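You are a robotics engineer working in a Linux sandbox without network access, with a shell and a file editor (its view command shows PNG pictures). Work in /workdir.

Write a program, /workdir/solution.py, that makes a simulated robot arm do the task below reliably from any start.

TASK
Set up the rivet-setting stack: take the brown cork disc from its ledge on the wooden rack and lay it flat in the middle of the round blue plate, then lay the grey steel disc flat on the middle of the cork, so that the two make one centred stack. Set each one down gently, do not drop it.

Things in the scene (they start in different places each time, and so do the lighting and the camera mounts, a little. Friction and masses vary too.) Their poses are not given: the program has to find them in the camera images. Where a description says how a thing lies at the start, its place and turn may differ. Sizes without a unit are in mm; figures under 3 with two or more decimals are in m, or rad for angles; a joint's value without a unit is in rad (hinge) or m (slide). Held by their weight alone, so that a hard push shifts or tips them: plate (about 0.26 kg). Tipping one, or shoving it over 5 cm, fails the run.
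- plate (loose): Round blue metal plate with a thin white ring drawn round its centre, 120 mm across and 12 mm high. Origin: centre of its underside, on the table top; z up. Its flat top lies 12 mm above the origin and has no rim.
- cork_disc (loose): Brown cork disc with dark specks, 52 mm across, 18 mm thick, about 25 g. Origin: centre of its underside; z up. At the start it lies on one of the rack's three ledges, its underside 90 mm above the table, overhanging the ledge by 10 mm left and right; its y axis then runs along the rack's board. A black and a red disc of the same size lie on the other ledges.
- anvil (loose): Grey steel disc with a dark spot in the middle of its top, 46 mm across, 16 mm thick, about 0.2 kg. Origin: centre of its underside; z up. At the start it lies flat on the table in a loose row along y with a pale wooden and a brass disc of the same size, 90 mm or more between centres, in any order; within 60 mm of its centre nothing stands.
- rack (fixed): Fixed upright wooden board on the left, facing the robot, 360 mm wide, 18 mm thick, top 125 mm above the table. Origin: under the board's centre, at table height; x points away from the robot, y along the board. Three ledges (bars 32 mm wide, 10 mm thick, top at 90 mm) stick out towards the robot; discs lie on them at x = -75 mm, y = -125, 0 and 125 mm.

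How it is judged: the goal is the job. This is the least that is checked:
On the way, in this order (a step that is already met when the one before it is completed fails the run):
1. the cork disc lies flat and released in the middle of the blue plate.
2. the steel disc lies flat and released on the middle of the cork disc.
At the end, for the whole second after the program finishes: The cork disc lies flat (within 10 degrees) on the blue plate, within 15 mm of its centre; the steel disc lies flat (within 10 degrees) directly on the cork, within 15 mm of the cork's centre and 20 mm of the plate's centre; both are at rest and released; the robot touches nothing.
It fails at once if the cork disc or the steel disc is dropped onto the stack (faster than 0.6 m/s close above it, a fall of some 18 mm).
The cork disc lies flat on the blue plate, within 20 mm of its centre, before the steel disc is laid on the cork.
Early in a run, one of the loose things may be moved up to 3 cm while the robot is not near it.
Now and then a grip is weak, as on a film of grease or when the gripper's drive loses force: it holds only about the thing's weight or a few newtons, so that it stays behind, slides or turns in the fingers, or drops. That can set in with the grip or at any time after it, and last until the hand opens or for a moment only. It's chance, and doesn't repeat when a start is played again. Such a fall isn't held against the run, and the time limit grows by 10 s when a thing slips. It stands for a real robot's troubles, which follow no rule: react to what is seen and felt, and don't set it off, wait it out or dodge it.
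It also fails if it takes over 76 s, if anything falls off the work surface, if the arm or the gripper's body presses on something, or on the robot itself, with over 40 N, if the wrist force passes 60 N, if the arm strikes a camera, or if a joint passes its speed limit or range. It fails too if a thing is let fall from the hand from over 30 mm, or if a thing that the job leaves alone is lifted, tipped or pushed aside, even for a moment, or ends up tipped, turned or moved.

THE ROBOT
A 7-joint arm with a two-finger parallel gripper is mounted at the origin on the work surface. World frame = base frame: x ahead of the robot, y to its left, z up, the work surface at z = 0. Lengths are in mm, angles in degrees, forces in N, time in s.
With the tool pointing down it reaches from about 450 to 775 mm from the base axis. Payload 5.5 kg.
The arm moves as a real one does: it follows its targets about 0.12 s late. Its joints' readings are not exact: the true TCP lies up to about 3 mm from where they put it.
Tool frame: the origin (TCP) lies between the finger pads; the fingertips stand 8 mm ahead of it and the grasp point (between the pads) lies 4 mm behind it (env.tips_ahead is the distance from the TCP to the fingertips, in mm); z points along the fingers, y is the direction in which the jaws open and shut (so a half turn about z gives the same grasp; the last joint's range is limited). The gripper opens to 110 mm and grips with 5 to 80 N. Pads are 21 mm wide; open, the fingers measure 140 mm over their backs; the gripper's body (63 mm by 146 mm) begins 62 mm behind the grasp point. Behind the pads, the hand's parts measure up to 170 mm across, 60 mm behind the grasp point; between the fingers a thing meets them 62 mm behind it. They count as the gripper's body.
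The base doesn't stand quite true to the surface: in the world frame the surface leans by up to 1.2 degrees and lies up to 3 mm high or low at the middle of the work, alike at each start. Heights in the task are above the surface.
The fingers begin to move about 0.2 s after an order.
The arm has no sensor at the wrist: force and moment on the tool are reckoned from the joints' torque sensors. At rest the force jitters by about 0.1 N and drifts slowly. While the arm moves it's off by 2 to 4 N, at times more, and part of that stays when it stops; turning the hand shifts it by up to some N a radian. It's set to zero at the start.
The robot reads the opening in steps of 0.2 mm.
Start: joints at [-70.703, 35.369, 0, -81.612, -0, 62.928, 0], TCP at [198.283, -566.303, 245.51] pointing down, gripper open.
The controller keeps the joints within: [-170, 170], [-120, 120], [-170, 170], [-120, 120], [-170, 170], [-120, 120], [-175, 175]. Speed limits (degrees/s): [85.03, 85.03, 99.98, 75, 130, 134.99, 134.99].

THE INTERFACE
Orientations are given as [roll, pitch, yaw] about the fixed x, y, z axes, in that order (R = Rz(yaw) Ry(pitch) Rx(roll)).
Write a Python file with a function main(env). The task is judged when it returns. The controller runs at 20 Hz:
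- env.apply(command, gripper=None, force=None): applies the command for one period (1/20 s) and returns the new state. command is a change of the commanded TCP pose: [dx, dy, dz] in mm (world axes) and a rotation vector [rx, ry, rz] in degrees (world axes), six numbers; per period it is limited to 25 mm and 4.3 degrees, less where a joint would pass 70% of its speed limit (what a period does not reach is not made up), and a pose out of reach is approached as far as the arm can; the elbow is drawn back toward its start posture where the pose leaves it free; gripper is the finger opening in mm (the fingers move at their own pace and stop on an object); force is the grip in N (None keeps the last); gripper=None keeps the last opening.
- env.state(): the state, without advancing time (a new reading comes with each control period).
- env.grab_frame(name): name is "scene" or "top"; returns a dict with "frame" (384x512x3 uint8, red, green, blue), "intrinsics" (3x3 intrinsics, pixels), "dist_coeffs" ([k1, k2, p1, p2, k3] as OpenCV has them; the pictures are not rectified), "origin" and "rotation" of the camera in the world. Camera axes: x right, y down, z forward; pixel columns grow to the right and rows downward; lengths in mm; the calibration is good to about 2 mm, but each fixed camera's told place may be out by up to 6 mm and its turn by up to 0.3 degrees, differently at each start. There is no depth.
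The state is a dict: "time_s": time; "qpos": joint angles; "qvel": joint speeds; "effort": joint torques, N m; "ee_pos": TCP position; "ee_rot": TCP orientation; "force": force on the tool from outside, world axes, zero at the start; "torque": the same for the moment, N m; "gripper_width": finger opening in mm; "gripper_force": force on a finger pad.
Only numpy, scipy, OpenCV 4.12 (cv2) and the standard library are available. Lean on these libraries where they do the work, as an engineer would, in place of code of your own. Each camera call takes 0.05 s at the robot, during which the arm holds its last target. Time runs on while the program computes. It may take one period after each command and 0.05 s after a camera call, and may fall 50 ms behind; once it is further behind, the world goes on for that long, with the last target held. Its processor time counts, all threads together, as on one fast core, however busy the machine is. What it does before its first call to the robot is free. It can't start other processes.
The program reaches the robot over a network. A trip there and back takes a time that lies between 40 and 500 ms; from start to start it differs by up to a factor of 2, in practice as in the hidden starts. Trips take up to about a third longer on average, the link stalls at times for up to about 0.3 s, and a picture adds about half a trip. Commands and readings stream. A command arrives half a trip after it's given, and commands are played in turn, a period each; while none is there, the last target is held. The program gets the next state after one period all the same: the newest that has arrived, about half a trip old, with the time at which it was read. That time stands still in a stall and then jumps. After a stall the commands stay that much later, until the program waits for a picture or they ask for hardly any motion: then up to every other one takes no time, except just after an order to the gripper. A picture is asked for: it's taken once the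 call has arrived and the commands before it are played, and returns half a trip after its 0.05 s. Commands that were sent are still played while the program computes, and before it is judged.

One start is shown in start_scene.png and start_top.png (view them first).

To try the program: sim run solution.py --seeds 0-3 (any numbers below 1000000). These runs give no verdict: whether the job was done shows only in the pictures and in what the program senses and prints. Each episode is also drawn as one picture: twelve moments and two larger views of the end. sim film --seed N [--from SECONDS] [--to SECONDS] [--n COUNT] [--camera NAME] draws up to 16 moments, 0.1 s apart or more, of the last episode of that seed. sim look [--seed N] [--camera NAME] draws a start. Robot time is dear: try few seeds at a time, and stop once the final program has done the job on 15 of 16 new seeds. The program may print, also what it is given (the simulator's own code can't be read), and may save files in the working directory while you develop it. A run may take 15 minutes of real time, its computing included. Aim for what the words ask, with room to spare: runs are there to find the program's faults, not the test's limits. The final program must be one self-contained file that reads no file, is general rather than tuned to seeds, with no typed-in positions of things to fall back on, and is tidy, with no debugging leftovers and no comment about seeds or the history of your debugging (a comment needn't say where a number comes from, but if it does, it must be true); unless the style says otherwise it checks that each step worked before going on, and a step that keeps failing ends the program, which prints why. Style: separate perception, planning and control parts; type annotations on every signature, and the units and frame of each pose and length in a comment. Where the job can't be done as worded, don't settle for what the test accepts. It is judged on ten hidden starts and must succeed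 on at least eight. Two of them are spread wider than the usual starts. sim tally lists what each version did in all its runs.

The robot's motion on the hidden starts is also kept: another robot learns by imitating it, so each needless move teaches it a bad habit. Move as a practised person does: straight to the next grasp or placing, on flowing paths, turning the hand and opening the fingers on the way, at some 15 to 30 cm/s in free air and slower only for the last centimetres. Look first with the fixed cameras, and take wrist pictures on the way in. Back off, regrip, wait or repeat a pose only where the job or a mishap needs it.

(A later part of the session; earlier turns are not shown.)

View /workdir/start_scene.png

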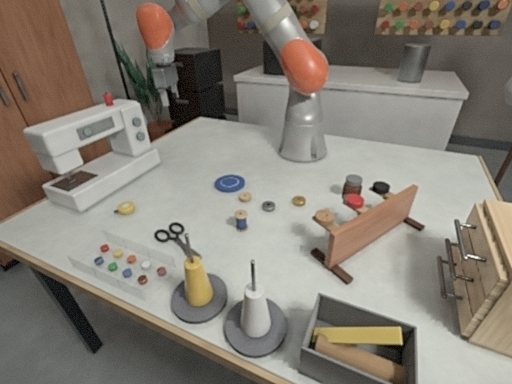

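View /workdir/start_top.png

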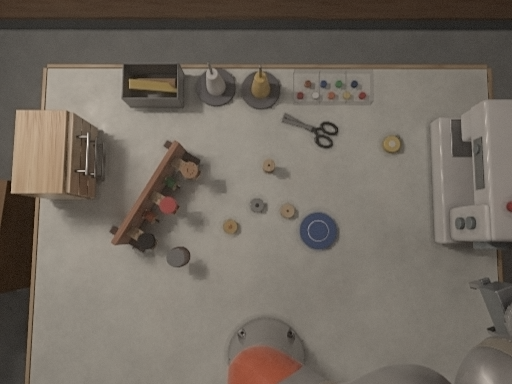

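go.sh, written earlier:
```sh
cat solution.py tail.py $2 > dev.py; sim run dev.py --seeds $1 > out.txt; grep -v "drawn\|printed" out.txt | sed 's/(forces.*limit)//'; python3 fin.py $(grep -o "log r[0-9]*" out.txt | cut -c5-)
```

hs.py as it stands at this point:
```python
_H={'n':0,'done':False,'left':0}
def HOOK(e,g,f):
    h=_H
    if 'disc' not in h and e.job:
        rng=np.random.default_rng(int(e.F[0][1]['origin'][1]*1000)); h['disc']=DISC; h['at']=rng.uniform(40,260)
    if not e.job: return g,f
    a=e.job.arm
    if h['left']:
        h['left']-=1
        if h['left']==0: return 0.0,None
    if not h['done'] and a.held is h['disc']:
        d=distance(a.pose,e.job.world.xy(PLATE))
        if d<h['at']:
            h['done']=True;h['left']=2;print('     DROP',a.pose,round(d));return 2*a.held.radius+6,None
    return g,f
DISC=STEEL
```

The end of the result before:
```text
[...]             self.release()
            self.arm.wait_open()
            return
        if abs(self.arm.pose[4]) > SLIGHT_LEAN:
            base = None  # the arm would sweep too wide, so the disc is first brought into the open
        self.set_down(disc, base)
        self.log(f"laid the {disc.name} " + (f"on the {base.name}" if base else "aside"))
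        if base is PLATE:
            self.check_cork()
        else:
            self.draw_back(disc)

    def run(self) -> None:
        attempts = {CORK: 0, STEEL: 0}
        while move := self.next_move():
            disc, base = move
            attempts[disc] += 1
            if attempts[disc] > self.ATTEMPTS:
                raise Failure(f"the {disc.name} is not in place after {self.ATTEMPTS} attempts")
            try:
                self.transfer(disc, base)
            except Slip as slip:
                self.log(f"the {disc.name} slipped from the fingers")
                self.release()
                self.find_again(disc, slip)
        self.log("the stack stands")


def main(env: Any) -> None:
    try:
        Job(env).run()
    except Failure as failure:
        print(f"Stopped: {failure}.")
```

```bash
cd /workdir; sed 's/uniform(40,260)/uniform(45,115)/' hs.py > hs2.py; sh go.sh 18-20 hs2.py | grep -v " scn plate\| top plate\|hand True"
```

```text
seed 18: ran (28.35 s, 0.14 s of it while the program computed)
  peaks : {'wrist_N': 22.63, 'joint_speed': 0.55}
         rack 44 pairs 3 [ 589.9 -142.6] [704.1 157.3] [504.6 180.6]
         5.0 scn cork disc ok [1.2 0.9] 0.76
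         touch True at [-0.4] cmd -1.0 F 9.4 pose [ 586.2 -146.7   28.3  223.7    0. ]
      8.7 s  laid the cork disc on the plate
         9.0 top steel disc ok [15.9 -2.2] 1.08
         9.3 scn cork disc ok [9.1 9. ] 0.33
         11.8 top cork disc ok [0.6 3.3] 0.94
         DROP [ 577.3 -104.8   99.3  223.7    0. ] 43
     14.2 s  the steel disc slipped from the fingers
         15.5 top steel disc NO [-38.9 -27. ] 0.08
         search steel disc False [518.2 174.6] 0.0 0.08
         17.9 top steel disc NO [-19.4 -17.2] 0.08
         search steel disc True [ 600.2 -165.8] 26.9 1.31
         touch True at [-3.1] cmd -3.9 F 5.8 pose [ 586.2 -146.7   44.1  123.9   -4. ]
     23.4 s  laid the steel disc on the cork disc
         24.8 scn steel disc ok [-0.3  3.6] 0.63
     24.8 s  the stack stands
         cork-plate [-0.1  3.3]
         log r402281
seed 19: stopped at 13.39 s: the force at the wrist passed 60 N (13.39 s, 0.07 s of it while the program computed)
  peaks : {'wrist_N': 86.59, 'joint_speed': 0.39}
         rack 18 pairs 3 [ 509.8 -116.6] [430.2 301.7] [462.   12.4]
         5.0 scn cork disc ok [-1.4  0.4] 0.61
         6.0 top steel disc ok [-28.6  -0.1] 0.94
         touch True at [-0.7] cmd -1.0 F 10.3 pose [ 507.3 -122.    27.6  198.3    0. ]
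      9.2 s  laid the cork disc on the plate
         9.4 top steel disc ok [-0.6 -0. ] 0.95
         9.7 scn cork disc ok [13.3  6.6] 0.41
         11.6 top cork disc ok [4.5 3.9] 0.76
         DROP [485.1 -80.3  99.4 198.3   0. ] 48
         log r415212
seed 20: ran (27.32 s, 0.07 s of it while the program computed)
  peaks : {'wrist_N': 27.41, 'joint_speed': 0.46}
         rack 50 pairs 3 [ 475.1 -324.6] [494.2 276.4] [558.9 119.4]
         4.7 scn cork disc ok [3.6 1.7] 0.66
         5.5 top steel disc ok [-0.   1.3] 1.08
         touch True at [-0.6] cmd -1.0 F 6.4 pose [ 457.7 -329.2   28.7  230.3    0. ]
      9.5 s  laid the cork disc on the plate
         9.9 top steel disc ok [-0.7 -0.7] 1.01
         10.1 scn cork disc ok [-3.  -0.3] 0.75
         13.0 top cork disc ok [0.7 2.6] 0.73
         DROP [ 466.3 -290.7   99.7  230.3    0. ] 40
     15.8 s  the steel disc slipped from the fingers
         17.0 top steel disc NO [11.2 46.8] 0.22
         search steel disc False [558.9 123.5] 0.0 0.22
         search steel disc True [ 459.1 -306.6] 30.0 1.03
         touch True at [-0.2] cmd -1.0 F 22.8 pose [ 457.7 -329.2   46.7  186.3    0. ]
     22.7 s  laid the steel disc on the cork disc
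         24.1 scn steel disc ok [-2.8 -1. ] 0.57
     24.1 s  the stack stands
         cork-plate [0.7 2.6]
         log r413991
3 run
r402281 ring-plate [ 0.  -0.7] steel-ring [-2.6  1.9] 3.2 1.29
r415212 ring-plate [-2.   0.7] steel-ring [ 6.4 -9. ] 11.1 0.19
r413991 ring-plate [-1.3 -0.6] steel-ring [ 0.6 -2. ] 2.1 0.99
```

```bash
cd /workdir; python3 - <<'E'
import pickle,numpy as np
np.set_printoptions(suppress=True,precision=1,linewidth=200)
for n,t0,t1 in (('r415212',12.7,14.3),('r402281',13.7,14.6)):
  L,F=pickle.load(open(f'data/{n}.pkl','rb'));print(n)
  for c,g,f,s,p in L:
    if t0<s['time_s']<t1: print(f"{s['time_s']:.2f}",g,f,p,s['ee_pos'],s['force'],round(s['gripper_width'],1),round(s['gripper_force'],1))
E
```

```text
r415212
12.74 None None [ 501.8 -111.7   89.4  198.3    0. ] [465.2 -44.6  98.2] [-2.2  1.  -1.5] 45.5 13.0
12.80 None None [ 504.7 -117.1   84.3  198.3    0. ] [473.3 -58.3  99.4] [-0.7  1.3 -1.5] 45.5 13.0
12.85 None None [ 506.2 -120.    79.2  198.3    0. ] [480.1 -70.4  99.3] [-1.3  2.2 -2.1] 45.5 13.0
12.90 None None [ 507.  -121.4   73.8  198.3    0. ] [486.7 -82.4  98.2] [-1.5  0.3 -0.5] 45.5 13.0
12.94 None None [ 507.2 -121.9   68.   198.3    0. ] [491.8 -92.   96.3] [ 0.7  0.6 -1.3] 45.5 13.0
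13.00 None None [ 507.3 -122.    62.5  198.3    0. ] [ 497.8 -103.6   92.3] [-0.5 -1.6  0.1] 47.2 0.0
13.04 None None [ 507.3 -122.    57.8  198.3    0. ] [ 501.2 -110.    88.7] [ 0.5 -1.4 -1.8] 49.9 0.0
13.10 None None [ 507.3 -122.    54.2  198.3    0. ] [ 504.3 -116.1   83.1] [ 0.1 -1.1  0.2] 49.9 0.0
13.13 None None [ 507.3 -122.    51.6  198.3    0. ] [ 505.4 -118.3   79.7] [-0.  -1.3 -0.3] 42.6 0.0
13.20 None None [ 507.3 -122.    49.6  198.3    0. ] [ 506.6 -120.8   72.4] [ 1.3 -1.1 -0.7] 19.6 0.0
13.24 None None [ 507.3 -122.    48.1  198.3    0. ] [ 507.  -121.4   67.9] [-0.1  1.3 -0.1] 8.2 0.0
13.27 None None [ 507.3 -122.    60.1  198.3    0. ] [ 507.1 -121.6   65.2] [ 0.3  0.9 -0.3] 4.8 0.0
r402281
13.86 None None [ 586.2 -146.7   66.8  223.7    0. ] [ 581.1 -121.1   94.5] [ 3.1 -6.1 -1. ] 45.5 13.0
13.93 None None [ 586.2 -146.7   61.4  223.7    0. ] [ 583.2 -132.9   90.1] [ 3.8 -7.3 -1.2] 49.6 0.0
13.97 None None [ 586.2 -146.7   57.1  223.7    0. ] [ 583.7 -135.7   88.8] [ 3.  -3.5  1.2] 51.1 0.0
14.03 None None [ 586.2 -146.7   53.9  223.7    0. ] [ 584.7 -139.1   86. ] [ 2.1 -4.6  1.7] 42.6 0.0
14.07 None None [ 586.2 -146.7   65.9  223.7    0. ] [ 585.3 -141.7   82.8] [ 2.2 -5.5  1.3] 29.0 0.0
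14.10 None None [ 586.2 -146.7   77.5  223.7    0. ] [ 585.6 -143.1   80.6] [ 2.5 -6.3  1.1] 19.6 0.0
14.18 None None [ 586.2 -146.7   83.4  223.7    0. ] [ 586.1 -145.8   72. ] [ 2.8 -6.   1.6] 3.4 0.0
14.22 80.0 None [ 586.2 -146.7   83.4  223.7    0. ] [ 586.2 -146.3   67.5] [ 2.7 -5.1 -0.6] 1.5 0.0
14.26 None None [ 586.2 -146.7   83.4  223.7    0. ] [ 586.2 -146.5   64.1] [ 3.3 -4.   1.2] 0.7 0.0
14.28 None None [ 586.2 -146.7   83.4  223.7    0. ] [ 586.2 -146.6   61.8] [ 2.5 -4.1  0.4] 0.5 0.0
14.38 None None [ 586.2 -146.7   83.4  223.7    0. ] [ 585.6 -146.5   60.9] [ 2.2 -5.  -5.4] 0.5 0.0
14.43 None None [ 586.2 -146.7   83.4  223.7    0. ] [ 585.8 -146.6   68.3] [ 3.4 -4.5 -0.2] 0.5 0.0
14.46 None None [ 586.2 -146.7   83.4  223.7    0. ] [ 586.  -146.7   72.4] [ 2.1 -4.5  0.7] 0.5 0.0
14.52 None None [ 586.2 -146.7   83.4  223.7    0. ] [ 586.5 -146.8   79.2] [ 2.7 -4.7  1.8] 0.5 0.0
14.56 None None [ 586.2 -146.7   83.4  223.7    0. ] [ 586.5 -146.8   81.5] [ 2.7 -4.6  0.5] 0.5 0.0
```

```bash
cd /workdir; sed -n '/^class Picture/,/^class Arm/p' solution.py; awk 'length>100' solution.py; python3 - <<'E'
import ast,re
s=open('solution.py').read();t=ast.parse(s)
for n in ast.walk(t):
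    if isinstance(n,ast.FunctionDef):
        if n.returns is None or any(a.annotation is None and a.arg!='self' for a in n.args.args): print('unannotated',n.name)
        if len(re.findall(r'\b'+n.name+r'\b',s))<2: print('unused',n.name)
for w in set(re.findall(r'\b[A-Z_]{4,}\b',s)):
    if len(re.findall(r'\b'+w+r'\b',s))<2: print('once',w)
E
```

```text
class Picture:
    """One frame, balanced so that the table is 1 in every colour."""

    def __init__(self, camera: Camera, frame: Array, state: State) -> None:
        self.camera, self.state = camera, state
        table = np.linspace(*REACH, 12)[:, None, None] * heading(np.linspace(-40, 40, 24))
        image = frame.astype(np.float32)
        white = np.median(sample(image, camera.project(at_height(table, 0.0))), axis=(0, 1))
        red, green, blue = cv2.split(cv2.GaussianBlur(image / white, (3, 3), 0.5))
        self.luma = (red + green + blue) / 3
        self.warmth = red - blue
        self.redness = red - 2 * green + blue
        self.luma_slope, self.warmth_slope = (
            cv2.merge([cv2.Sobel(channel, -1, *order, scale=1 / 8) for order in ((1, 0), (0, 1))])
            for channel in (self.luma, self.warmth))

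    def read(self, channel: Array, xy: Array, height: float) -> Array:
        """A channel's values at world xy (..., n, 2) (mm), `height` mm above the surface."""
        return sample(channel, self.camera.project(at_height(xy, height)))

    def in_view(self, height: float, arm_radius: float) -> Array:
        """Mask of reachable space `height` mm up, less an arm of `arm_radius` mm."""
        arc = heading(np.linspace(-65.0, 65.0, 31))
        border = np.vstack([(REACH[0] - 70.0) * arc, (REACH[1] + 40.0) * arc[::-1]])
        mask = np.zeros(self.luma.shape, np.uint8)
        cv2.fillPoly(mask, [self.camera.project(at_height(border, height)).astype(np.int32)], 1)
        swing, pitch = self.state["qpos"][:2]
        rise, out = UPPER_ARM * heading(pitch)
        tcp = np.asarray(self.state["ee_pos"])
        back = Rotation.from_euler("xyz", self.state["ee_rot"], degrees=True).apply([0, 0, -1])
        joints = [np.array([0.0, 0.0, SHOULDER_Z]), np.r_[out * heading(swing), SHOULDER_Z + rise],
                  tcp + WRIST_TO_TCP * back, tcp + 100.0 * back]
        for start, end in zip(joints, joints[1:]):
            for point in np.linspace(start, end, 10):
                cv2.circle(mask, self.camera.project(point).astype(int).tolist(),
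                           int(arm_radius * self.camera.scale(point)), 0, -1)
        return mask.astype(np.float32)

    def shows(self, seen: Sighting) -> bool:
        """Whether the place of a sighting is clear of the arm."""
        return bool(self.read(self.in_view(seen.top, 95.0), seen.xy[None], seen.top)[0])

    def disc_score(self, disc: Disc, xy: Array, height: float) -> Callable[[Array], Array]:
        """Scores image shifts (n, 2) (px) of a disc lying at world xy (mm), `height` mm up."""
        top = height + disc.thickness
        rim = xy + disc.radius * circle(36)
        upper, lower = (self.camera.project(at_height(rim, h)) for h in (top, height))
        centre = self.camera.project(at_height(xy, top))
        normals = (np.roll(upper, -1, axis=0) - np.roll(upper, 1, axis=0)) @ [[0, -1], [1, 0]]
        normals *= np.sign(np.sum(normals * (upper - centre), axis=1, keepdims=True))
        normals /= np.linalg.norm(normals, axis=1, keepdims=True)
        outline = np.where(np.sum((lower - upper) * normals, 1, keepdims=True) > 0, lower, upper)
        # From above, the plate's white ring would mislead, so there cork goes by its bright top.
        by_top = disc is CORK and height == PLATE.thickness and self.camera.looks_down
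        outline = upper if by_top else outline
        face = centre + (upper[::2] - centre) * (0.8 if disc.tint else 0.65)
        spot = centre + (upper[::6] - centre) * 0.1
        rings = [centre + (upper - centre) * (RING_RADIUS + aside) / disc.radius
                 for aside in (-5.0, 0.0, 5.0)]

        def score(shifts: Array) -> Array:
            shifts = shifts[:, None]
            edge = np.sum(sample(self.luma_slope, outline + shifts) * normals, axis=-1)
            edge = -3 * edge if by_top else np.abs(edge)
            warmth = sample(self.warmth, face + shifts)
            if disc.tint:
                fading = -np.sum(sample(self.warmth_slope, outline + shifts) * normals, axis=-1)
                support = np.tanh(disc.tint * fading / 0.16 + edge / 0.15).mean(axis=1)
                if disc is PLATE and self.camera.looks_down:
                    inner, line, outer = (sample(self.luma, ring + shifts) for ring in rings)
                    support += np.clip(line - np.maximum(inner, outer), 0.0, 0.15).mean(axis=1) * 3
                return support * np.clip(disc.tint * warmth / 0.08, 0.0, 1.0).mean(axis=1)
            luma = sample(self.luma, face + shifts) + 1e-3
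            shade = np.percentile(luma, 15, axis=1)
            darkness = np.clip(1 - sample(self.luma, spot + shifts).mean(axis=1) / shade, 0, 1)
            grey = greyness(warmth, sample(self.redness, face + shifts)).mean(axis=1)
            if self.camera.looks_down:  # the face is even, unlike other grey things with dark parts
                grey *= np.clip((0.18 - luma.std(axis=1) / luma.mean(axis=1)) / 0.1, 0.0, 1.0)
            return grey * (0.6 * np.tanh(edge / 0.05).mean(axis=1) + darkness)

        return score

    def fit(self, disc: Disc, xy: Array, height: float, reach: float) -> tuple[Sighting, float]:
        """The best match of a disc within about `reach` mm of world xy (mm), and its score."""
        for span in (reach * self.camera.scale(at_height(xy, height)), 0.0):
            shift, score = best_shift(self.disc_score(disc, xy, height), span)
            pixel = self.camera.project(at_height(xy, height + disc.thickness)) + shift
            seen = Sighting(self.camera, disc, pixel, height)
            xy = seen.xy
        return seen, score

    def find_near(self, disc: Disc, xy: Array, height: float, reach: float) -> Optional[Sighting]:
        """Like `fit`, but None unless the match is convincing."""
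        seen, score = self.fit(disc, xy, height, reach)
        # Shadows on the table pass for a grey rim, while nothing on the plate passes for cork.
        needed = {(STEEL, 0.0): 0.7, (CORK, PLATE.thickness): 0.2}.get((disc, height), 0.42)
        return seen if score > needed and distance(seen.xy, xy) < 1.5 * reach else None

    def find_among(self, disc: Disc, height: float, response: Array,
                   needed: float) -> Optional[Sighting]:
        """The best match of a disc at a response image's peaks, if it scores over `needed`."""
        response = response * self.in_view(height + disc.thickness, 125.0)
        rows, columns = np.nonzero((response == maximum_filter(response, 9)) & (response > 0.05))
        peaks = np.c_[columns, rows][np.argsort(-response[rows, columns])[:5]]
        fits = [self.fit(disc, self.camera.locate(peak, height + disc.thickness), height, 8.0)
                for peak in peaks]
        seen, score = max(fits, key=lambda fit: fit[1], default=(None, 0.0))
        return seen if score > needed else None

    def spots(self) -> Array:
        """Response image, from above: small dark spots with even, grey surroundings."""
        ring = cv2.circle(np.zeros((11, 11), np.uint8), (5, 5), 4, 1)
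        grey = greyness(cv2.blur(self.warmth, (9, 9)), cv2.blur(self.redness, (9, 9)))
        return (cv2.erode(self.luma, ring) - self.luma) * grey

    def find_hand(self) -> Optional[tuple[Array, Array]]:
        """A world point (mm) on the hand as the joints tell it, and the pixel it is seen at."""
        tcp, gap = np.asarray(self.state["ee_pos"]), self.state["gripper_width"] / 2
        turn = Rotation.from_euler("xyz", self.state["ee_rot"], degrees=True)
        # The body and the fingers as they look: x, y and z ranges, mm, tool frame.
        boxes = [((-23, 23), (-70, 70), (-135.5, -68.5))]
        boxes += [((-8.5, 8.5), (side * (gap + 1), side * (gap + 12)), (-60, TIPS_AHEAD))
                  for side in (-1, 1)]
        points, normals = [], []
        for box in boxes:
            corners = self.camera.project(tcp + turn.apply(list(itertools.product(*box))))
            hull = cv2.convexHull(corners.astype(np.float32))[:, 0]
            for start, end in zip(hull, np.roll(hull, -1, axis=0)):
                length = np.linalg.norm(end - start)
                along = np.linspace(start, end, int(length / 1.5) + 2)[1:-1]
                points += list(along)
                normals += [(end - start) @ [[0, -1], [1, 0]] / length] * len(along)
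        outline, across = np.array(points), np.array(normals)

        def score(shifts: Array) -> Array:
            slopes = np.sum(sample(self.luma_slope, outline + shifts[:, None]) * across, axis=-1)
            return np.tanh(np.abs(slopes) / 0.08).mean(axis=1)

        shift, value = best_shift(score, 5.0)
        middle = tcp + turn.apply([0.0, 0.0, -70.0])
        return (middle, self.camera.project(middle) + shift) if value > 0.35 else None


def find_rack(top: Picture, red: Sighting) -> Optional[Rack]:
    """The rack, found by turning its model about the red disc for each order of the discs."""
    yaws = azimuth(red.xy) + np.arange(-80.0, 81.0, 1.0)
    axes = heading(np.stack([yaws, yaws + 90.0], axis=1))
    board = np.linspace([3.0, 10.0 - BOARD_HALF_WIDTH], [3.0, BOARD_HALF_WIDTH - 10.0], 10)
    face = 0.8 * CORK.radius * circle(6)

    def mean(channel: Array, offsets: Array, height: float) -> Array:
        """A channel's mean, by yaw, at rack-frame offsets (mm) from the red disc."""
        return top.read(channel, red.xy + offsets @ axes, height).mean(axis=1)

    candidates = []
    for red_y, black_y, cork_y in itertools.permutations(SLOT_YS):
        slot = np.array([SLOT_X, red_y])
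        scores = (2 * mean(top.warmth, board - slot, BOARD_HEIGHT)
                  - mean(top.warmth, board - slot + [16.0, 0.0], BOARD_HEIGHT)
                  + mean(top.warmth, face + [0.0, cork_y - red_y], red.top)
                  + 0.7 * (1 - mean(top.luma, face + [0.0, black_y - red_y], red.top)))
        best = int(np.argmax(scores))
        candidates.append((scores[best], Rack(red.xy - slot @ axes[best], yaws[best], cork_y)))
    score, rack = max(candidates, key=lambda candidate: candidate[0])
    return rack if score > 0.6 else None


def required(found: Any, name: str) -> Any:
    if found is None:
        raise Failure(f"the {name} can't be found in the top picture")
    return found


class World:
    """What is known of the scene: the cameras, the rack and the last sighting of each disc."""

    NUDGE = 40.0  # mm, how far from its last place a disc is looked for
    ROLL = 220.0  # mm, how far from where it fell a disc is looked for at first

    def __init__(self, top_shot: Shot, scene_shot: Shot, state: State) -> None:
        self.cameras = {"top": Camera(top_shot), "scene": Camera(scene_shot)}
        self.first = top = self.picture("top", top_shot, state)
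        red = top.find_among(RED, LEDGE_HEIGHT, cv2.blur(top.redness, (11, 11)), 0.38)
        self.red: Sighting = required(red, RED.name)
        self.rack: Rack = required(find_rack(top, self.red), "rack")
        slot = self.rack.to_world(np.array([SLOT_X, self.rack.cork_y]))
        spots = top.spots()
        for pixel in top.camera.project(self.rack.points()).astype(int).tolist():
            cv2.circle(spots, pixel, 3, 0.0, -1)  # the tips of the pegs look like spots
        found = {PLATE: top.find_among(PLATE, 0.0, -cv2.blur(top.warmth, (35, 35)), 0.3),
                 CORK: top.find_near(CORK, slot, LEDGE_HEIGHT, 20.0),
                 STEEL: top.find_among(STEEL, 0.0, spots, 0.65)}
        self.seen = {disc: required(seen, disc.name) for disc, seen in found.items()}
        self.first_steel = self.seen[STEEL]
        self.released_at: dict[Disc, Array] = {}  # world xy, mm
        scene = self.picture("scene", scene_shot, state)
        pairs = [(seen, scene.find_near(seen.disc, seen.xy, seen.height, 22.0))
                 for seen in (self.red, self.seen[CORK], self.seen[PLATE])]
        self.pairs = [(seen, other) for seen, other in pairs if other]
        self.hands: list[tuple[Array, Array]] = []  # world point (mm), scene pixel
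        self.calibrate()

    def picture(self, name: str, shot: Shot, state: State) -> Picture:
        return Picture(self.cameras[name], shot["frame"], state)

    def xy(self, disc: Disc) -> Array:
        """World xy (mm) of a disc's centre."""
        return self.seen[disc].xy

    def aim(self, base: Disc) -> Array:
        """World xy (mm) to bring the hand to for stacking on `base`.

        Unless it has moved since, that is where the hand let go of it: errors of the arm cancel.
        """
        seen = self.xy(base)
        released = self.released_at.get(base, seen)
        return released if distance(released, seen) < 8.0 else seen

    def offset(self, disc: Disc, base: Disc) -> float:
        """How far (mm) a disc is from the centre of `base`; infinite unless it lies on it."""
        lies_on = abs(self.seen[disc].height - self.seen[base].top) < 1.0
        return distance(self.xy(disc), self.xy(base)) if lies_on else np.inf

    def calibrate(self) -> None:
        """Correct both cameras to agree with each other and with the sightings of the hand."""
        spread = np.tile([3.0] * 3 + [0.15] * 3, 2)  # mm and degrees, of the told poses

        def residuals(errors: Array) -> Array:
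            for camera, error in zip(self.cameras.values(), (errors * spread).reshape(2, 6)):
                camera.correct(error)
            marks = [(at_height(top.xy, top.top), scene.pixel) for top, scene in self.pairs]
            misses = [(self.cameras["scene"].project(point) - pixel) / 0.4
                      for point, pixel in marks + self.hands]
            return np.concatenate([errors, *misses])

        before = self.red.xy
        residuals(least_squares(residuals, np.zeros(12), method="lm", xtol=1e-2, ftol=1e-2).x)
        self.rack = replace(self.rack, origin=self.rack.origin + self.red.xy - before)

    def calibrate_on_hand(self, scene: Picture) -> None:
        if hand := scene.find_hand():
            self.hands.append(hand)
            self.calibrate()

    def expect(self, disc: Disc, xy: Array, height: float) -> None:
        """Note that a disc was left at world xy (mm), its underside `height` mm up."""
        camera = self.cameras["top"]
        pixel = camera.project(at_height(xy, height + disc.thickness))
        self.seen[disc] = Sighting(camera, disc, pixel, height)
        self.released_at[disc] = xy

    def track(self, top: Picture, disc: Disc) -> bool:
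        """Look from above for a disc near its last place; say whether it was seen."""
        last = self.seen[disc]
        seen = top.find_near(disc, last.xy, last.height, self.NUDGE) if top.shows(last) else None
        self.seen[disc] = seen or last
        return seen is not None

    def review(self, scene: Picture, disc: Disc, doubt: float) -> bool:
        """Like `track`, in the scene picture, which judges range only to within `doubt` mm."""
        last = self.seen[disc]
        seen = scene.find_near(disc, last.xy, last.height, self.NUDGE)
< truncated lines 263-292 >
...st = self.seen[disc], self.first
        seen = top.find_near(disc, last.xy, last.height, self.NUDGE) if top.shows(last) else None
        if last.height == LEDGE_HEIGHT:
            if seen and self.lies_on_ledge(top, seen):
                self.seen[disc] = seen
                return True
            seen = None
        spot = at_height(lost_at[:2], 0.0)
        nearby = cv2.circle(np.zeros_like(top.luma), top.camera.project(spot).astype(int).tolist(),
                            int(self.ROLL * top.camera.scale(spot)), 1.0, -1)
        region = 1.0 if far else nearby
        # Only what was not there in the first picture counts.
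        if seen is None and disc is CORK:
            gained = np.clip(top.warmth, 0.0, 0.3) - np.clip(first.warmth, 0.0, 0.3)
            seen = top.find_among(CORK, 0.0, region * cv2.blur(gained, (13, 13)), 0.55)
            if seen and first.fit(CORK, seen.xy, 0.0, 0.0)[1] > 0.4:
                seen = None
        elif seen is None:
            gained = top.spots() - 3 * np.maximum(maximum_filter(first.spots(), 5), 0.0)
            seen = top.find_among(STEEL, 0.0, region * gained, 0.7)
        if seen is None:
            return False
        height = self.support(disc, seen.xy)
        xy = top.camera.locate(seen.pixel, height + disc.thickness)
        self.seen[disc] = top.fit(disc, xy, height, 4.0)[0]
        return True

    def obstacles(self, centre: Array, disc: Disc, reach: float) -> Array:
        """World points (n, 3) (mm) on all but `disc` within `reach` mm of world xy `centre`."""
        top, rack, low = self.first, self.rack.points(), 18.0  # low: mm, height of the clutter
        ticks = np.arange(-reach, reach, 5.0)
        grid = centre + np.stack(np.meshgrid(ticks, ticks), axis=-1)
        warmth, luma = top.read(top.warmth, grid, low), top.read(top.luma, grid, low)
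        clutter = grid[(warmth > 0.13) | (luma < 0.3)]
        known = np.vstack([top.camera.locate(top.camera.project(rack), low), self.first_steel.xy])
        clutter = clutter[cdist(clutter, known).min(axis=1) > 18.0]
        rims = [at_height(seen.xy + seen.disc.radius * circle(48), seen.top)
                for seen in self.seen.values()
                if seen.disc is not disc and seen.top > self.seen[disc].height + 1.0]
        points = np.vstack([rack, at_height(clutter, low), *rims])
        return points[np.linalg.norm(points[:, :2] - centre, axis=1) < reach]


# ======================================================================================
# Planning
# ======================================================================================

PERIOD = 0.05  # s
CRUISE_SPEED, ACCELERATION, TURN_SPEED = 280.0, 800.0, 60.0  # mm/s, mm/s^2, degrees/s
JOINT_SPEEDS = 0.55 * np.array([85.0, 85.0, 75.0, 130.0, 135.0, 135.0])  # degrees/s, as `joints`
OPENING = 80.0  # mm, between the pads when taking or leaving a disc
TIP_GAP = 5.5  # mm, from a held disc's underside up to the fingertips
OVER_TABLE, OVER_RACK = 90.0, BOARD_HEIGHT + 22.0  # mm, heights of the fingertips on the way
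# Parts of the hand: half sizes along x and y, and z of the front face; mm, tool frame
FINGERS, BODY = (10.5, OPENING / 2 + 15.0, TIPS_AHEAD), (31.5, 73.0, -66.0)
LADEN_FINGERS = (CORK.radius, CORK.radius + 15.0, TIPS_AHEAD + TIP_GAP)
SLIGHT_LEAN = 8.0  # degrees; up to this, the arm sweeps hardly wider than when upright
SLIGHT_LEANS = [np.zeros(1)] + [np.array([-lean, lean]) for lean in (2.0, 4.0, 6.0, SLIGHT_LEAN)]
STEEP_LEANS = np.array([-36.0, -28.0, -20.0, -12.0, 12.0, 20.0, 28.0, 36.0])
HOVER = np.array([0.0, 0.0, 45.0, 0.0, 0.0])  # change of pose, from a grasp to just above it


def hand_pose(xy: Array, tip_height: float, yaw: float | Array, lean: float | Array = 0.0) -> Array:
    """Poses (..., 5) at world xy (mm) with the fingers' lowest corner `tip_height` mm up."""
    drop = heading(np.abs(lean)) @ [TIPS_AHEAD, FINGERS[0]]
    return np.stack(np.broadcast_arrays(*xy, surface_z(xy) + tip_height + drop, yaw, lean), -1)


def orientation(poses: Array) -> Rotation:
    """The tool's orientation in the world at one pose (5,) or at many (n, 5)."""
    angles = np.broadcast_arrays(180.0, poses[..., 4], poses[..., 3])
    return Rotation.from_euler("xyz", np.stack(angles, axis=-1), degrees=True)


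def joints(poses: Array) -> Array:
    """Angles (n, 6) (degrees) of joints 1, 2 and 4 to 7 at poses (n, 5), with joint 3 at zero."""
    tool = orientation(poses)
    x, y, z = (poses[:, :3] - tool.apply([0.0, 0.0, WRIST_TO_TCP]) - [0.0, 0.0, SHOULDER_Z]).T
    cosine = (x * x + y * y + z * z - UPPER_ARM ** 2 - FOREARM ** 2) / (2 * UPPER_ARM * FOREARM)
    bend = np.arccos(np.clip(cosine, -1.0, 1.0))
    swing = np.arctan2(y, x)
    pitch = (np.arctan2(np.hypot(x, y), z)
             - np.arctan2(FOREARM * np.sin(bend), UPPER_ARM + FOREARM * np.cos(bend)))
    wrist = (Rotation.from_euler("ZY", np.c_[swing, pitch + bend]).inv() * tool).as_euler("ZYZ")
    return np.degrees(np.c_[swing, pitch, -bend, wrist])


def reachable(poses: Array) -> Array:
    """Which poses (n, 5) are inside the joints' ranges and off the wrist's singularity."""
    elbow, forearm, wrist, flange = joints(poses)[:, 2:].T
    return ((-118.5 < elbow) & (elbow < -15.0) & (np.abs(forearm) < 150.0)
            & (12.0 < wrist) & (wrist < 115.0) & (np.abs(flange) < 160.0))


def clearance(points: Array, poses: Array, part: tuple[float, float, float]) -> Array:
    """Gap (mm), by pose (m, 5), from world points (n, 3) (mm) to a part and all behind it."""
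    local = (points - poses[:, None, :3]) @ orientation(poses).as_matrix()
    local[..., :2] = np.abs(local[..., :2])
    beyond = local - part
    gaps = np.linalg.norm(np.maximum(beyond, 0.0), axis=-1) + np.minimum(beyond.max(axis=-1), 0.0)
    return gaps.min(axis=1, initial=np.inf)


def backed_out(poses: Array) -> Array:
    """Poses (..., 5) drawn back along the fingers until they are over the table's clutter."""
    back = orientation(poses).apply([0.0, 0.0, -1.0])
    rise = np.maximum(surface_z(poses[..., :2]) + OVER_TABLE + TIPS_AHEAD - poses[..., 2], 0.0)
    shift = back * (rise / back[..., 2])[..., None]
    return np.concatenate([poses[..., :3] + shift, poses[..., 3:]], axis=-1)


def choose_pose(xy: Array, height: float, obstacles: Array, yaw: float,
                lean_groups: list[Array]) -> Optional[Array]:
    """A pose for the hand round a disc at world xy (mm), its underside `height` mm up.

    Room from the obstacles (world points, mm) comes first, then little leaning, then staying
    near `yaw` (degrees). A later group of leans (degrees) is tried only if room is short.
    """
    yaws = yaw + np.arange(-240.0, 240.0, 6.0)
    yaws = yaws[np.abs(yaws - 180.0 - azimuth(xy)) < 120.0]  # keeps the last joint in mid range
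    best, best_merit, best_room = None, -np.inf, -np.inf
    for leans in lean_groups:
        poses = hand_pose(xy, height + TIP_GAP, *np.meshgrid(yaws, leans)).reshape(-1, 5)
        poses = poses[reachable(poses) & reachable(backed_out(poses))]
        if len(poses):
            room = np.minimum(*(clearance(obstacles, poses, part) for part in (FINGERS, BODY)))
            merit = (np.minimum(room, 16.0) - 0.07 * np.abs(poses[:, 3] - yaw)
                     - 0.15 * np.abs(poses[:, 4]))
            index = int(np.argmax(merit))
            if merit[index] > best_merit:
                best, best_merit, best_room = poses[index], merit[index], room[index]
        if best_room > 5.0:
            break
    return best if best_room > -2.0 else None


def grasp_pose(world: World, disc: Disc, start: Array) -> Array:
    """The pose for taking a disc; the hand leans only for reach or to get under a ledge."""
    seen = world.seen[disc]
    if seen.height == LEDGE_HEIGHT:  # the jaws go along the board, to the overhanging sides
        middle = 180.0 + azimuth(seen.xy)  # the yaw at which the last joint is at zero
        yaw = middle + (world.rack.yaw - middle + 90.0) % 180.0 - 90.0
        poses = hand_pose(seen.xy, seen.height + TIP_GAP, yaw, np.concatenate(SLIGHT_LEANS))
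        pose = next(iter(poses[reachable(poses) & reachable(poses + HOVER)]), None)
    else:
        pose = choose_pose(seen.xy, seen.height, world.obstacles(seen.xy, disc, 150.0),
                           start[3], SLIGHT_LEANS + [STEEP_LEANS])
    if pose is None:
        raise Failure(f"the hand can't get at the {disc.name}")
    return pose


def stacking_pose(world: World, disc: Disc, base: Disc, start: Array) -> Array:
    """The pose at which the held disc touches down on the middle of `base`."""
    xy, yaw = world.aim(base), start[3]
    if disc is CORK:  # the scene camera should see it between the fingers
        aside = (azimuth(world.cameras["scene"].origin[:2] - xy) - yaw + 90.0) % 180.0 - 90.0
        yaw += aside - np.clip(aside, -35.0, 35.0)
    pose = choose_pose(xy, world.seen[base].top, world.rack.points(), yaw,
                       [start[4] + leans for leans in SLIGHT_LEANS])
    if pose is None:
        raise Failure(f"the middle of the {base.name} is out of reach")
    return pose


def parking_pose(world: World, disc: Disc, start: Array) -> Array:
    """The pose at which the held disc touches down on a clear spot of the table close by."""
    here = start[:2]
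    spots = here + np.vstack([radius * circle(18) for radius in (70.0, 100.0, 140.0)])
    spots = spots[(np.abs(np.linalg.norm(spots, axis=1) - 520.0) < 80.0)
                  & (np.linalg.norm(spots - world.xy(PLATE), axis=1) > 2 * PLATE.radius)]
    obstacles = world.obstacles(here, disc, 250.0)
    room = cdist(spots, obstacles[:, :2]).min(axis=1, initial=65.0)
    options = []
    for spot in spots[room > max(room.max(initial=0.0) - 15.0, 40.0)]:
        for turn in np.arange(-60.0, 61.0, 15.0):
            pose = hand_pose(spot, TIP_GAP, start[3] + turn, start[4])
            options.append((distance(spot, here) + abs(spot[1]) + 2 * abs(turn), pose))
    poses = np.array([pose for _, pose in sorted(options, key=lambda option: option[0])])
    if len(poses):
        fits = reachable(poses) & reachable(backed_out(poses))
        for pose in poses[fits]:
            if clearance(obstacles, pose[None], BODY)[0] > 15.0:
                return pose
    raise Failure(f"there is no room to put the {disc.name} aside")


def viewing_poses(start: Array) -> list[Array]:
    """Poses that uncover the place under `start` for the top camera: a near one, a far one."""
    here = azimuth(start)
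    angles = (here - 42.0, -70.0) if here > -15.0 else (here + 42.0, 55.0)
    return [hand_pose(500.0 * heading(angle), 180.0, 180.0 + angle) for angle in angles]


def ground_track(start: Array, goal: Array) -> Array:
    """41 poses from start to goal: straight, but bowed out where the wrist would near the base."""
    line = np.linspace(start, goal, 41)
    to_wrist = orientation(line).apply([0.0, 0.0, -WRIST_TO_TCP])[:, :2]
    wrist = np.linspace(start[:2] + to_wrist[0], goal[:2] + to_wrist[-1], len(line))
    straight = np.linalg.norm(wrist, axis=1)
    round_way = np.linspace(straight[0], straight[-1], len(line))
    bow = np.max((np.minimum(round_way, 460.0) - straight) / (round_way - straight + 1e-6))
    radii = straight + np.clip(bow, 0.0, 1.0) * (round_way - straight)
    line[:, :2] = wrist * (radii / straight)[:, None] - to_wrist
    return line


def arch(start: Array, goal: Array, rack: Rack, descent: float, laden: bool) -> Array:
    """Poses (n, 5) up from start, over all that is in the way, and down to goal.

    The corners are rounded, and the last `descent` mm are straight.
    """
    track = ground_track(backed_out(start), backed_out(goal))
    span = distance(track[0], track[-1])
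    needed = np.full(len(track), goal[2] + descent)
    if span > 45.0 or abs(goal[4]) > SLIGHT_LEAN:
        floor = surface_z(track[:, :2]) + TIPS_AHEAD
        track[:, 2] = floor + OVER_TABLE
        by_rack = clearance(rack.points(), track, LADEN_FINGERS if laden else FINGERS) < 15.0
        needed = floor + np.where(by_rack, OVER_RACK, OVER_TABLE)
        needed = np.max(needed - 0.3 * cdist(track[:, :2], track[:, :2]), axis=1)
    end_z = max(goal[2] + descent, needed[-1])
    slope = np.linspace(max(start[2], needed[0]), end_z, len(track))
    track[:, 2] = uniform_filter1d(np.maximum(slope, needed), 5, mode="nearest")
    track[0, 2], track[-1, 2] = slope[0], slope[-1]
    cut = int(np.clip(40 * 80.0 / max(span, 1.0), 1, 19))  # track points given to a corner
    share = np.linspace(0.0, 1.0, 20)[:, None]

    def corner(end: Array, apex: Array, side: Array, straight: float) -> Array:
        straight = 50.0 if abs(end[4]) > SLIGHT_LEAN else straight  # out from under a ledge first
        foot = end + (apex - end) * min(straight / max(apex[2] - end[2], 1e-6), 1.0)
        return (1 - share) ** 2 * foot + 2 * share * (1 - share) * apex + share ** 2 * side

    return np.vstack([start, corner(start, track[0], track[cut], 22.0), track[cut + 1:-cut - 1],
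                      corner(goal, track[-1], track[-cut - 1], descent)[::-1], goal])


def schedule(path: Array, arrival_speed: float) -> Array:
    """Poses (n, 5), one a period, along a path of poses; it slows to `arrival_speed` (mm/s)."""
    # Each step counts as the distance that, at cruising speed, takes as long as its travel,
    # its bend, the hand's turn or a joint's swing needs, so that one speed limit covers all.
    path = path[np.r_[True, np.linalg.norm(np.diff(path, axis=0), axis=1) > 1e-3]]
    if len(path) < 2:
        return path
    steps = np.diff(path, axis=0)
    travel = np.linalg.norm(steps[:, :3], axis=1)
    directions = steps[:, :3] / (travel[:, None] + 1e-6)
    bends = np.linalg.norm(np.diff(directions, axis=0, prepend=directions[:1]), axis=1)
    swings = np.abs(np.diff(np.unwrap(joints(path), period=360.0, axis=0), axis=0))
    lengths = CRUISE_SPEED * np.max([travel / CRUISE_SPEED,
                                     np.sqrt(travel * bends / (1.5 * ACCELERATION)),
                                     np.linalg.norm(steps[:, 3:], axis=1) / TURN_SPEED,
                                     np.max(swings / JOINT_SPEEDS, axis=1)], axis=0)
    marks = np.r_[0.0, np.cumsum(lengths)]
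    travelled, speed = [0.0], 0.0
    while travelled[-1] < marks[-1]:
        left = marks[-1] - travelled[-1]
        speed = min(CRUISE_SPEED, speed + ACCELERATION * PERIOD,
                    arrival_speed + min(5.0 * left, np.sqrt(ACCELERATION * left)))
        travelled.append(travelled[-1] + speed * PERIOD)
    poses = np.stack([np.interp(travelled + travelled[-1:], marks, axis) for axis in path.T], 1)
    return uniform_filter1d(poses, 3, axis=0, mode="nearest")


# ======================================================================================
# Control
# ======================================================================================

class Arm:
unused main
once BORDER_REPLICATE
once INTER_LINEAR
```

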